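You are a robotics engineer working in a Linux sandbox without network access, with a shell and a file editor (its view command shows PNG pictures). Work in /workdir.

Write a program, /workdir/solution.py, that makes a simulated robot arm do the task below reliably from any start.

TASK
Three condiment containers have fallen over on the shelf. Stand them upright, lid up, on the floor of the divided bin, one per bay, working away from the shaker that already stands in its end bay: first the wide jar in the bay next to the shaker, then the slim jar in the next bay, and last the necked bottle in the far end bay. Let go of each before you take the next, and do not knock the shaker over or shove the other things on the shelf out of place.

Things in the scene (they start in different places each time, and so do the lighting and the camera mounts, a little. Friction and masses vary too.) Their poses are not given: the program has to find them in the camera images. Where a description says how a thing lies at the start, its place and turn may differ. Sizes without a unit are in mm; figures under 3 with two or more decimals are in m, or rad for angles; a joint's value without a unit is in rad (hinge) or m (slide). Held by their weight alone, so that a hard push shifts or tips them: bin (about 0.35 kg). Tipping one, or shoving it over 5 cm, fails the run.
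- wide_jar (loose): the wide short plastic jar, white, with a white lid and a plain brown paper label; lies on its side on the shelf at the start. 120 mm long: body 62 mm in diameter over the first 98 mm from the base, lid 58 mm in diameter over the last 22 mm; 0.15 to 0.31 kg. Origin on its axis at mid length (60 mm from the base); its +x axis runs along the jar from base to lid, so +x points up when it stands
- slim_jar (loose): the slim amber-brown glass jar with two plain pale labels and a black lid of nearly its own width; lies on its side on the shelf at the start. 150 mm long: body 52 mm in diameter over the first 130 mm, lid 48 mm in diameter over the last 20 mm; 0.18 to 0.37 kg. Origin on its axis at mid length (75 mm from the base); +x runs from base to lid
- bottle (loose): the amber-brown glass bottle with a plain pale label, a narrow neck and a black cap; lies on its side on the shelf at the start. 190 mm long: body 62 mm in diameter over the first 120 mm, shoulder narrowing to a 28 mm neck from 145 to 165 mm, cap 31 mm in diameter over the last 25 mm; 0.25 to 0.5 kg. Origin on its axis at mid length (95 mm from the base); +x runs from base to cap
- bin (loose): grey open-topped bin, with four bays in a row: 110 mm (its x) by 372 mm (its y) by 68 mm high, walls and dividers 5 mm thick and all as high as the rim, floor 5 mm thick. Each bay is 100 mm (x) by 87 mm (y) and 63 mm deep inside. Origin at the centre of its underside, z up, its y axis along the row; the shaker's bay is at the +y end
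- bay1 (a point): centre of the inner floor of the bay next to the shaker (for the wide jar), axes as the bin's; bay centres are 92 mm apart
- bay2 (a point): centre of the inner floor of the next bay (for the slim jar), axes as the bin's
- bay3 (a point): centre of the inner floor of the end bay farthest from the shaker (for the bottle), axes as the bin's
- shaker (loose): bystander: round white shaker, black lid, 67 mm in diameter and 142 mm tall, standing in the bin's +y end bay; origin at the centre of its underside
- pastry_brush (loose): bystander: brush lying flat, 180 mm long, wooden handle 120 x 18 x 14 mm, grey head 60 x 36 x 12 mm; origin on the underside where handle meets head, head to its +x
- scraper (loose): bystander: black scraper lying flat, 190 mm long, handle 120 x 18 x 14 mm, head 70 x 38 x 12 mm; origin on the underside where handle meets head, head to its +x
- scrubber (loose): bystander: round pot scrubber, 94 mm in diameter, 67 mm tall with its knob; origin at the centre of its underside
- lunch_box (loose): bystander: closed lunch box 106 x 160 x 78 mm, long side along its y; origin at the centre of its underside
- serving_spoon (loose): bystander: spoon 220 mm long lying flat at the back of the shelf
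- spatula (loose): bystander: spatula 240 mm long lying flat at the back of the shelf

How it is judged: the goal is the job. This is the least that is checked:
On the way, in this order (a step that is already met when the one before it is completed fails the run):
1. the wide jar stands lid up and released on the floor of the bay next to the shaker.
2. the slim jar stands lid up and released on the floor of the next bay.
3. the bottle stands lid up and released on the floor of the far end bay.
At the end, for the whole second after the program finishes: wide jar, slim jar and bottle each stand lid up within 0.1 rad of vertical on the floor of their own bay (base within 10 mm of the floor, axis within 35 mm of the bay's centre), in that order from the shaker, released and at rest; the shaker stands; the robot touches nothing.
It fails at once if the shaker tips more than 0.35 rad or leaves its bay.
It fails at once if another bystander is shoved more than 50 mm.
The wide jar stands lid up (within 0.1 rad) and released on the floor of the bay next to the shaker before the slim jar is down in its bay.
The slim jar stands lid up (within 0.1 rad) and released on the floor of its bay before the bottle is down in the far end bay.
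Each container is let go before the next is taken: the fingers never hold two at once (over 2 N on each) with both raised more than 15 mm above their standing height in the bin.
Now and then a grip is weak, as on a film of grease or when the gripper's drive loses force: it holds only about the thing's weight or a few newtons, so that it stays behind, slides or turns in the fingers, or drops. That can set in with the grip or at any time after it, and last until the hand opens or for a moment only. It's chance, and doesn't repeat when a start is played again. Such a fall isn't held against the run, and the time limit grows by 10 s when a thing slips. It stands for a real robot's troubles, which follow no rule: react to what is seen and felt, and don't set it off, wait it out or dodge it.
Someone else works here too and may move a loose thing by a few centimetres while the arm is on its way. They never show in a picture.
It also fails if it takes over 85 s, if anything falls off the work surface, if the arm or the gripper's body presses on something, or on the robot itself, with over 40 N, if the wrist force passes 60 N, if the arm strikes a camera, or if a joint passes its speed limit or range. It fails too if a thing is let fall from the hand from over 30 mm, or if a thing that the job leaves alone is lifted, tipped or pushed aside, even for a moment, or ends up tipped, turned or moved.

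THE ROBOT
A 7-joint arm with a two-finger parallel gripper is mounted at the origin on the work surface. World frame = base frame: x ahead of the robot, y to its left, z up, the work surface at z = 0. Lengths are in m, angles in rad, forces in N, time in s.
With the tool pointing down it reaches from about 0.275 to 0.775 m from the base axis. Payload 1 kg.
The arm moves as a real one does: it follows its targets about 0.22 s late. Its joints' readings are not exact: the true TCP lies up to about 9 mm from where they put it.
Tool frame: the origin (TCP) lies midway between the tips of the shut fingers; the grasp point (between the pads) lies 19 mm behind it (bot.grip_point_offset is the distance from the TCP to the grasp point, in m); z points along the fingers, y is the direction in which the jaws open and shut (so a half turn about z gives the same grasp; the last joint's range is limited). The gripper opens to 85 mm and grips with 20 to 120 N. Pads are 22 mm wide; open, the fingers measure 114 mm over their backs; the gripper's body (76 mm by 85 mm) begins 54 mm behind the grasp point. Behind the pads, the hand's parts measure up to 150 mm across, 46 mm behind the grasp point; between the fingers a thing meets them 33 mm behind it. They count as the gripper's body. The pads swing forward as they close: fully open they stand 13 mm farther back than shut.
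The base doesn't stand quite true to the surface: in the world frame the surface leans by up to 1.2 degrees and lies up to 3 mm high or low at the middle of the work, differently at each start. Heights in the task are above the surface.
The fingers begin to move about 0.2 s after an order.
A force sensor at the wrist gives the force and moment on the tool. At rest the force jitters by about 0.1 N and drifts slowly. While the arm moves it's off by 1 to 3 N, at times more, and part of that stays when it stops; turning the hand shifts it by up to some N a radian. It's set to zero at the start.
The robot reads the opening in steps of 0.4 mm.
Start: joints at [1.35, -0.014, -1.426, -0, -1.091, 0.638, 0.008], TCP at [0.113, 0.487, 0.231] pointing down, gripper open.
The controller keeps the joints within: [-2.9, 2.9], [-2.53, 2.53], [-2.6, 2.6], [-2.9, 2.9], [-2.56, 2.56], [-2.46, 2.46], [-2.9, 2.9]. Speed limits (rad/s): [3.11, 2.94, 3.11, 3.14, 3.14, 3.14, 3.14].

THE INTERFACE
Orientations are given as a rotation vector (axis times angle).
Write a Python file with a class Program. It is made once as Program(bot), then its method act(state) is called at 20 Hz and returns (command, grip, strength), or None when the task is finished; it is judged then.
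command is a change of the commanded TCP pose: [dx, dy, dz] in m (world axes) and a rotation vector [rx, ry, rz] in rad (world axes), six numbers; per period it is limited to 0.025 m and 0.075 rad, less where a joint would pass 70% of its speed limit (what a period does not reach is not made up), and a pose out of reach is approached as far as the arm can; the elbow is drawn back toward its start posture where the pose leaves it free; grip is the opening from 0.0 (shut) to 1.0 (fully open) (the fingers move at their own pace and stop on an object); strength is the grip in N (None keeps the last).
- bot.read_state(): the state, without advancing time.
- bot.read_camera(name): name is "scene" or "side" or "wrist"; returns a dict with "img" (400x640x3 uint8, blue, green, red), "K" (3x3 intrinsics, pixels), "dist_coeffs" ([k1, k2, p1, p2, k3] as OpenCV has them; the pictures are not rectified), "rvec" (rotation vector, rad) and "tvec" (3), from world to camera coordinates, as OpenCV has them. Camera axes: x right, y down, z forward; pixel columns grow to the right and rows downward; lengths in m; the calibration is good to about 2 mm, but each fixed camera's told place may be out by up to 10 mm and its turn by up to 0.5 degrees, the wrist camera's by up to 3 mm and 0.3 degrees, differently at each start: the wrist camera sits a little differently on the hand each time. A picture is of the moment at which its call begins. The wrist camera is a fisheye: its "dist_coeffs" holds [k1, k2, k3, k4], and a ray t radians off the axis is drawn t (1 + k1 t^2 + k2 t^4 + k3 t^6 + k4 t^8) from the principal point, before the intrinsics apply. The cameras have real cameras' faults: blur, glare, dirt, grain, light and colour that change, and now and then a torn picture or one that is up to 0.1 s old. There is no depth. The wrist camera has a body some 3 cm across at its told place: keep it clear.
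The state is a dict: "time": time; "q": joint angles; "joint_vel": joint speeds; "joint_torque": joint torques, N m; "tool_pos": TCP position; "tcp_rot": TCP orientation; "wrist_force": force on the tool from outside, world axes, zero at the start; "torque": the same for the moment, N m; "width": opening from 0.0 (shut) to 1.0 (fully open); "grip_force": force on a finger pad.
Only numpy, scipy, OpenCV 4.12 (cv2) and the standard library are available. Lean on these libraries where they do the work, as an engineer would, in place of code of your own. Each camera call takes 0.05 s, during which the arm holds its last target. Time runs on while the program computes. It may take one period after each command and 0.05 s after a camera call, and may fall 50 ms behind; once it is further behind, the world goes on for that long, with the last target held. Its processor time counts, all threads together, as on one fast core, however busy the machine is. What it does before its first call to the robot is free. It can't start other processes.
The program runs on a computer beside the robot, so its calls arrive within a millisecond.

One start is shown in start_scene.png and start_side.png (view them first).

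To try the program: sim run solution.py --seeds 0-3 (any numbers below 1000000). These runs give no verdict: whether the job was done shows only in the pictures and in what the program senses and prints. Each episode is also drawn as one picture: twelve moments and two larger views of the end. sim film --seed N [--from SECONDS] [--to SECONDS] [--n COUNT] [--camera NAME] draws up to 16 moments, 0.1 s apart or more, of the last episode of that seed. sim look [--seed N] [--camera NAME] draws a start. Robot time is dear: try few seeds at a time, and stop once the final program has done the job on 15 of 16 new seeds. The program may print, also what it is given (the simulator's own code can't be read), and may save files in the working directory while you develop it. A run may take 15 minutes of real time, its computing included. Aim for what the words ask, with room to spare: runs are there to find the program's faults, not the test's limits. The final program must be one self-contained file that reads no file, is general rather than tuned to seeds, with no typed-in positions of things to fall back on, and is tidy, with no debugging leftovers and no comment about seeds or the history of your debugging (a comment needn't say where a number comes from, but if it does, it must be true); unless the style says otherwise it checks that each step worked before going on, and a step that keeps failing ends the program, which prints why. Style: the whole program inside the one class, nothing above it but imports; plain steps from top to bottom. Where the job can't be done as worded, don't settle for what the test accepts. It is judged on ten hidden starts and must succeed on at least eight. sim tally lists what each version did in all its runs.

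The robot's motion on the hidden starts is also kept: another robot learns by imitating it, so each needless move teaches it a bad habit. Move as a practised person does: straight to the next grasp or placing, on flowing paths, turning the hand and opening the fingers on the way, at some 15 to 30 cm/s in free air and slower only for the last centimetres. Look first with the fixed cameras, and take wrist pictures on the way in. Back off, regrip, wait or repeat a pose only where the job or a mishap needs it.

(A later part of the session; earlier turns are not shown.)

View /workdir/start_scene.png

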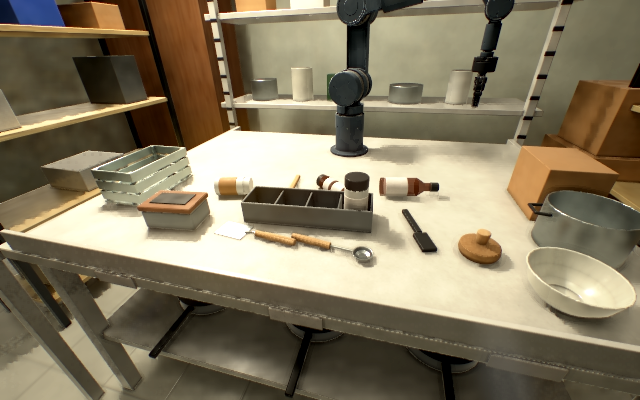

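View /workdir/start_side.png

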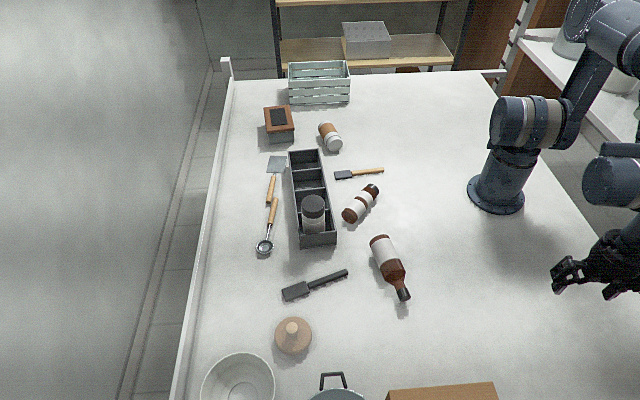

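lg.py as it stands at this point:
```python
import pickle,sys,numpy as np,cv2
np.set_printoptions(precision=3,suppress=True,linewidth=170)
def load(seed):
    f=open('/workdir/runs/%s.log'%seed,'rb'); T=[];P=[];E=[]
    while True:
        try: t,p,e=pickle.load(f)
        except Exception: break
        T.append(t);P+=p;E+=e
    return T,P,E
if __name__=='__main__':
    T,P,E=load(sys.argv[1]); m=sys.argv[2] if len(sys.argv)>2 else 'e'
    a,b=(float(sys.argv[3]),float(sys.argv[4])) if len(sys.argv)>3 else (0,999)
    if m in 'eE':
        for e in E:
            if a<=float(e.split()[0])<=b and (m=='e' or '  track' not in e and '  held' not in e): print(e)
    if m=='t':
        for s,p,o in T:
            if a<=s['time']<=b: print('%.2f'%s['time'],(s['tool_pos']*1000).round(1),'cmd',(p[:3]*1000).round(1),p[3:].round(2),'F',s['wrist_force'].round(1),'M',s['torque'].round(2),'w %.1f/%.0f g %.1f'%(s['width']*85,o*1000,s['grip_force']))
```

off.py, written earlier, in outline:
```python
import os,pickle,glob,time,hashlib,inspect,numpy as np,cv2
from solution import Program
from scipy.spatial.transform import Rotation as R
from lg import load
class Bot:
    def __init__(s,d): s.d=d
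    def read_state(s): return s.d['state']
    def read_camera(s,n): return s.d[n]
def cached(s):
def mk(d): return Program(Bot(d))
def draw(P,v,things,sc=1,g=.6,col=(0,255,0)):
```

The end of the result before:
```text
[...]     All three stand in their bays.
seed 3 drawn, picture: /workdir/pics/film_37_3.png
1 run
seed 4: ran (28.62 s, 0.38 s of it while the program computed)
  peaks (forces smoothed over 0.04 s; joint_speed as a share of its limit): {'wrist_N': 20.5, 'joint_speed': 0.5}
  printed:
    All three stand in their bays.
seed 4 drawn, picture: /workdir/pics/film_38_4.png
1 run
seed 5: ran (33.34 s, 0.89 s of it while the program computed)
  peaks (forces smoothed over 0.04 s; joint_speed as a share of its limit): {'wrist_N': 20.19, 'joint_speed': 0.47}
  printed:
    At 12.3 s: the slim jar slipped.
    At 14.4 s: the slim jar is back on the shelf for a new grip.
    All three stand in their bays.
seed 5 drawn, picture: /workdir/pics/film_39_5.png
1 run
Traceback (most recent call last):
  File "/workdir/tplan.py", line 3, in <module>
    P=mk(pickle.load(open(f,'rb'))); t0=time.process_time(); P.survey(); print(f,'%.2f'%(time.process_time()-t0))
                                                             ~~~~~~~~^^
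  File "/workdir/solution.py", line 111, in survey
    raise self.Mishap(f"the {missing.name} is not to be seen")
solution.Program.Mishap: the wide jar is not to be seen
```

```bash
cd /workdir; python3 lg.py 5 e 9 17; python3 off.py 5 11 16; cat > t12.py <<'E'
from off import *
import sys
for f in sorted(glob.glob('data/s_*')):
    P=mk(pickle.load(open(f,'rb'))); out=[]
    o=P.find
    def find(t,v,*a):
        r=o(t,v,*a); out.append('%s %.2f/%.2f'%(t.name[:4],r.share,r.score)); return r
    P.find=find
    try: P.survey()
    except P.Mishap as e: print(e)
    print(f[-6:-4],' '.join(out),'%.2f'%P.wide.lid_votes,{k:round(float(v),2) for k,v in P.bin_share.items()})
E
OMP_NUM_THREADS=1 python3 t12.py
```

View /workdir/m.png

```text
9.64   track slim jar n 1 share 0.628 score 0.811 [493.3  45.3  18.4] [-0.067 -0.998 -0.001] -> [499.8  45.5  18.6] ms 12 
9.79   track slim jar n 1 share 0.626 score 1.265 [497.7  32.9  24.7] [-0.087 -0.996 -0.004] -> [497.7  32.9  24.7] ms 20 
9.94   track slim jar n 3 share 0.556 score 1.274 [498.   31.4  26.3] [-0.083 -0.997 -0.001] -> [498.   31.4  26.3] ms 36 
9.94   track brush n 3 share 0.0 score 0.322 [ 445.7 -107.6   -0.5] [0.406 0.914 0.   ] -> [ 5.245e+02 -1.574e+02 -5.000e-01] ms 12 
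10.09   track slim jar n 3 share 0.411 score 1.124 [495.9  33.8  23.7] [-0.075 -0.997 -0.003] -> [497.7  32.9  24.7] ms 48 
10.09   track brush n 3 share 0.0 score 0.341 [ 5.207e+02 -2.145e+02 -5.000e-01] [-0.68   0.733  0.   ] -> [ 5.245e+02 -1.574e+02 -5.000e-01] ms 12 
10.34   track slim jar n 3 share 0.427 score 1.092 [498.1  31.4  26.8] [-0.091 -0.996 -0.005] -> [498.   31.4  26.3] ms 64 
10.34   track brush n 3 share 0.658 score 1.358 [ 523.2 -176.7   -8.1] [-0.054  0.999 -0.   ] -> [ 523.2 -176.7   -8.1] ms 44 
10.59   track slim jar n 3 share 0.551 score 1.236 [495.5  40.6  21. ] [-0.084 -0.996 -0.006] -> [495.9  33.8  23.7] ms 40 
11.34 CLOSE
11.79 GRIPPED 0.05 47.863 [-78.9   0.   42.4] [ 0.797 -0.    -0.604]
11.79 MOVE [ 0.691  0.003  0.086  1.241 -0.922] T 4.55 gate 3.215 top 0.186 cpu 0.032
12.24 DOUBT share 0.784 score 1.125 [-7.3  0.   6.3] [0.011 0.    0.015]
12.34 DOUBT share 0.791 score 1.165 [-7.3  0.   6.4] [0.011 0.    0.015]
12.84 INHAND [-78.9   0.   42.4] [ 0.797 -0.    -0.604] -> [-82.9  -0.   54.5] [ 0.78   0.    -0.626] [0.78, 0.77, 0.3, 0.35, 0.78, 0.35]
12.84 MOVE [ 0.488 -0.065  0.014 -1.657  0.676] T 0.95 gate 0.461 top 0.061 cpu 0.016
13.30   held share 0.618 score 1.071 [1.2 0.  1.4] [-0.008  0.    -0.01 ]
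14.40 OPEN [ 0.489 -0.064  0.01  -1.657  0.678] [ 0.488 -0.065  0.01  -1.657  0.676]
14.45   track again lunch box [ 705.2 -408.8  -12.4] [ 704.4 -412.8  -12.6]
14.45   track again bottle [ 463.4 -406.9   25.8] [ 451.8 -417.    20.2]
15.85 FOUND slim jar [0.502 0.034 0.019] [-0.076 -0.997 -0.001] [(1.43, 0.77), (0.67, 0.34), (0.61, 0.3), (0.51, 0.29), (0.5, 0.32), (0.5, 0.26)]
15.85 GRASP slim jar A 0.65 0.1 open 0.08 room 0.022 [ 0.495 -0.054  0.004 -1.647  0.651] place 1.242 cpu 0.024
15.85 MOVE [ 0.495 -0.054  0.004 -1.647  0.651] T 1.25 gate 0.256 top 0.066 cpu 0.012
15.85   track slim jar n 1 share 0.709 score 1.387 [498.4  33.8  20.2] [-0.085 -0.996 -0.004] -> [498.4  33.8  20.2] ms 16 
16.34   track slim jar n 1 share 0.705 score 1.38 [498.3  33.8  20.4] [-0.084 -0.996 -0.006] -> [498.3  33.8  20.4] ms 8 
16.49   track slim jar n 1 share 0.703 score 1.385 [498.3  33.9  20.5] [-0.084 -0.996 -0.007] -> [498.3  33.9  20.5] ms 16 
16.74   track slim jar n 1 share 0.705 score 1.389 [498.3  33.5  21. ] [-0.083 -0.996 -0.009] -> [498.3  33.8  20.4] ms 16 
16.99   track slim jar n 1 share 0.768 score 1.482 [498.2  33.   21.7] [-0.081 -0.997 -0.012] -> [498.3  33.5  21. ] ms 16 
00 lunc 0.78/1.64 bin 0.59/1.11 scru 0.42/1.24 bott 0.82/1.60 slim 0.88/1.61 wide 0.64/1.44 brus 1.00/1.82 scra 0.86/1.69 0.91 {'side': 0.49, 'scene': 0.74}
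01 lunc 0.96/1.83 bin 0.73/1.15 scru 0.39/1.11 bott 0.84/1.62 slim 0.88/1.67 wide 0.70/1.47 brus 0.97/1.77 scra 0.89/1.69 2.06 {'side': 0.64, 'scene': 0.84}
02 lunc 0.85/1.70 bin 0.64/1.12 scru 0.43/1.29 bott 0.84/1.68 slim 0.85/1.70 wide 0.62/1.28 brus 0.95/1.80 scra 0.97/1.71 1.63 {'side': 0.59, 'scene': 0.73}
03 lunc 0.79/1.65 bin 0.64/1.07 scru 0.41/1.15 bott 0.83/1.58 slim 0.63/1.31 wide 0.74/1.54 brus 0.98/1.78 scra 0.92/1.73 0.80 {'side': 0.64, 'scene': 0.7}
04 lunc 0.83/1.53 bin 0.73/1.12 scru 0.43/1.24 bott 0.81/1.52 slim 0.85/1.65 wide 0.79/1.59 brus 0.95/1.73 scra 0.95/1.62 1.67 {'side': 0.65, 'scene': 0.86}
05 lunc 0.86/1.72 bin 0.58/1.06 scru 0.43/1.20 bott 0.70/1.51 slim 0.76/1.47 wide 0.58/1.41 brus 1.00/1.74 scra 0.93/1.74 1.19 {'side': 0.47, 'scene': 0.72}
06 lunc 0.92/1.75 bin 0.74/1.25 scru 0.43/1.25 bott 0.83/1.68 slim 0.86/1.69 wide 0.72/1.54 brus 0.93/1.69 scra 0.95/1.75 1.67 {'side': 0.59, 'scene': 0.88}
07 lunc 0.91/1.73 bin 0.70/1.23 scru 0.56/1.30 bott 0.71/1.44 slim 0.85/1.62 wide 0.77/1.56 brus 0.97/1.76 scra 0.82/1.60 1.21 {'side': 0.58, 'scene': 0.81}
08 lunc 0.98/1.83 bin 0.73/1.29 scru 0.41/1.11 bott 0.78/1.50 slim 0.92/1.57 wide 0.71/1.47 brus 0.88/1.55 scra 0.92/1.63 2.16 {'side': 0.64, 'scene': 0.82}
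09 lunc 0.73/1.54 bin 0.64/1.07 scru 0.43/1.17 bott 0.75/1.58 slim 0.83/1.54 wide 0.61/1.43 brus 1.00/1.78 scra 0.97/1.78 0.91 {'side': 0.67, 'scene': 0.69}
10 lunc 0.99/1.87 bin 0.68/1.08 scru 0.43/1.11 bott 0.85/1.68 slim 0.84/1.63 wide 0.76/1.53 brus 1.00/1.69 scra 0.92/1.72 1.24 {'side': 0.6, 'scene': 0.76}
11 lunc 0.99/1.85 bin 0.43/0.76 lunc 0.99/1.85 bin 0.47/0.79 scru 0.45/1.22 bott 0.84/1.69 slim 0.85/1.51 wide 0.77/1.49 brus 0.95/1.70 scra 0.90/1.68 0.61 {'side': 0.45, 'scene': 0.49}
the wide jar is not to be seen
12 lunc 0.72/1.32 bin 0.54/0.88 scru 0.47/1.21 bott 0.78/1.59 slim 0.91/1.65 wide 0.23/0.91 lunc 0.72/1.32 bin 0.50/0.83 scru 0.48/1.20 bott 0.79/1.60 slim 0.92/1.66 wide 0.45/0.81 lunc 0.72/1.32 bin 0.66/1.01 scru 0.47/1.21 bott 0.78/1.59 slim 0.91/1.65 wide 0.45/0.79 0.00 {'side': 0.75, 'scene': 0.55}
13 lunc 0.98/1.84 bin 0.73/1.30 scru 0.43/1.21 bott 0.83/1.63 slim 0.96/1.76 wide 0.74/1.56 brus 0.98/1.81 scra 0.92/1.54 0.90 {'side': 0.61, 'scene': 0.84}
14 lunc 0.91/1.73 bin 0.71/1.26 scru 0.40/1.17 bott 0.84/1.67 slim 0.89/1.60 wide 0.66/1.48 brus 0.97/1.67 scra 0.88/1.66 1.77 {'side': 0.59, 'scene': 0.85}
15 lunc 0.82/1.63 bin 0.61/0.91 scru 0.40/1.18 bott 0.78/1.55 slim 0.83/1.60 wide 0.70/1.56 brus 1.00/1.71 scra 0.95/1.82 1.99 {'side': 0.58, 'scene': 0.74}
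16 lunc 0.98/1.79 bin 0.66/0.89 scru 0.44/1.16 bott 0.80/1.63 slim 0.85/1.68 wide 0.78/1.58 brus 0.90/1.59 scra 0.95/1.67 1.93 {'side': 0.58, 'scene': 0.81}
17 lunc 0.87/1.71 bin 0.64/1.08 scru 0.57/1.37 bott 0.82/1.62 slim 0.87/1.76 wide 0.64/1.40 brus 1.00/1.83 scra 0.95/1.74 0.98 {'side': 0.65, 'scene': 0.68}
18 lunc 0.86/1.66 bin 0.57/0.90 scru 0.42/1.22 bott 0.82/1.63 slim 0.86/1.66 wide 0.74/1.46 brus 0.86/1.60 scra 0.85/1.64 2.08 {'side': 0.49, 'scene': 0.71}
19 lunc 0.95/1.70 bin 0.55/0.77 scru 0.40/1.11 bott 0.80/1.60 slim 0.87/1.60 wide 0.71/1.43 brus 0.90/1.59 scra 0.95/1.71 1.54 {'side': 0.49, 'scene': 0.6}
20 lunc 0.98/1.84 bin 0.67/1.06 scru 0.43/1.16 bott 0.82/1.66 slim 0.83/1.62 wide 0.73/1.46 brus 0.95/1.71 scra 0.90/1.71 1.68 {'side': 0.69, 'scene': 0.68}
21 lunc 0.90/1.76 bin 0.69/1.16 scru 0.39/1.15 bott 0.81/1.56 slim 0.85/1.64 wide 0.80/1.55 brus 0.94/1.55 scra 0.97/1.79 0.14 {'side': 0.74, 'scene': 0.67}
22 lunc 0.93/1.80 bin 0.64/1.03 scru 0.40/1.17 bott 0.83/1.67 slim 0.85/1.64 wide 0.59/1.38 brus 1.00/1.81 scra 0.82/1.59 1.57 {'side': 0.6, 'scene': 0.66}
23 lunc 0.91/1.69 bin 0.65/1.13 scru 0.41/1.18 bott 0.85/1.72 slim 0.85/1.66 wide 0.72/1.50 brus 0.99/1.72 scra 0.95/1.80 1.32 {'side': 0.55, 'scene': 0.78}
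24 lunc 0.92/1.79 bin 0.62/1.15 scru 0.43/1.21 bott 0.75/1.50 slim 0.84/1.69 wide 0.69/1.49 brus 0.98/1.81 scra 0.97/1.77 0.71 {'side': 0.6, 'scene': 0.69}
25 lunc 0.91/1.67 bin 0.65/1.09 scru 0.43/1.18 bott 0.82/1.61 slim 0.93/1.63 wide 0.72/1.55 brus 0.62/1.27 scra 0.90/1.74 2.02 {'side': 0.65, 'scene': 0.68}
26 lunc 0.99/1.87 bin 0.74/1.23 scru 0.45/1.22 bott 0.83/1.65 slim 0.89/1.72 wide 0.66/1.42 brus 0.97/1.73 scra 0.83/1.66 1.72 {'side': 0.69, 'scene': 0.8}
27 lunc 0.89/1.72 bin 0.59/1.14 scru 0.47/1.24 bott 0.84/1.65 slim 0.91/1.71 wide 0.68/1.46 brus 0.94/1.68 scra 0.98/1.77 0.82 {'side': 0.62, 'scene': 0.65}
28 lunc 0.94/1.72 bin 0.66/1.15 scru 0.43/1.12 bott 0.81/1.62 slim 0.86/1.69 wide 0.71/1.43 brus 0.98/1.66 scra 0.80/1.64 1.59 {'side': 0.62, 'scene': 0.71}
29 lunc 0.96/1.85 bin 0.66/1.02 scru 0.32/1.03 bott 0.84/1.71 slim 0.88/1.62 wide 0.68/1.37 brus 0.85/1.52 scra 0.75/1.57 0.69 {'side': 0.68, 'scene': 0.65}
```

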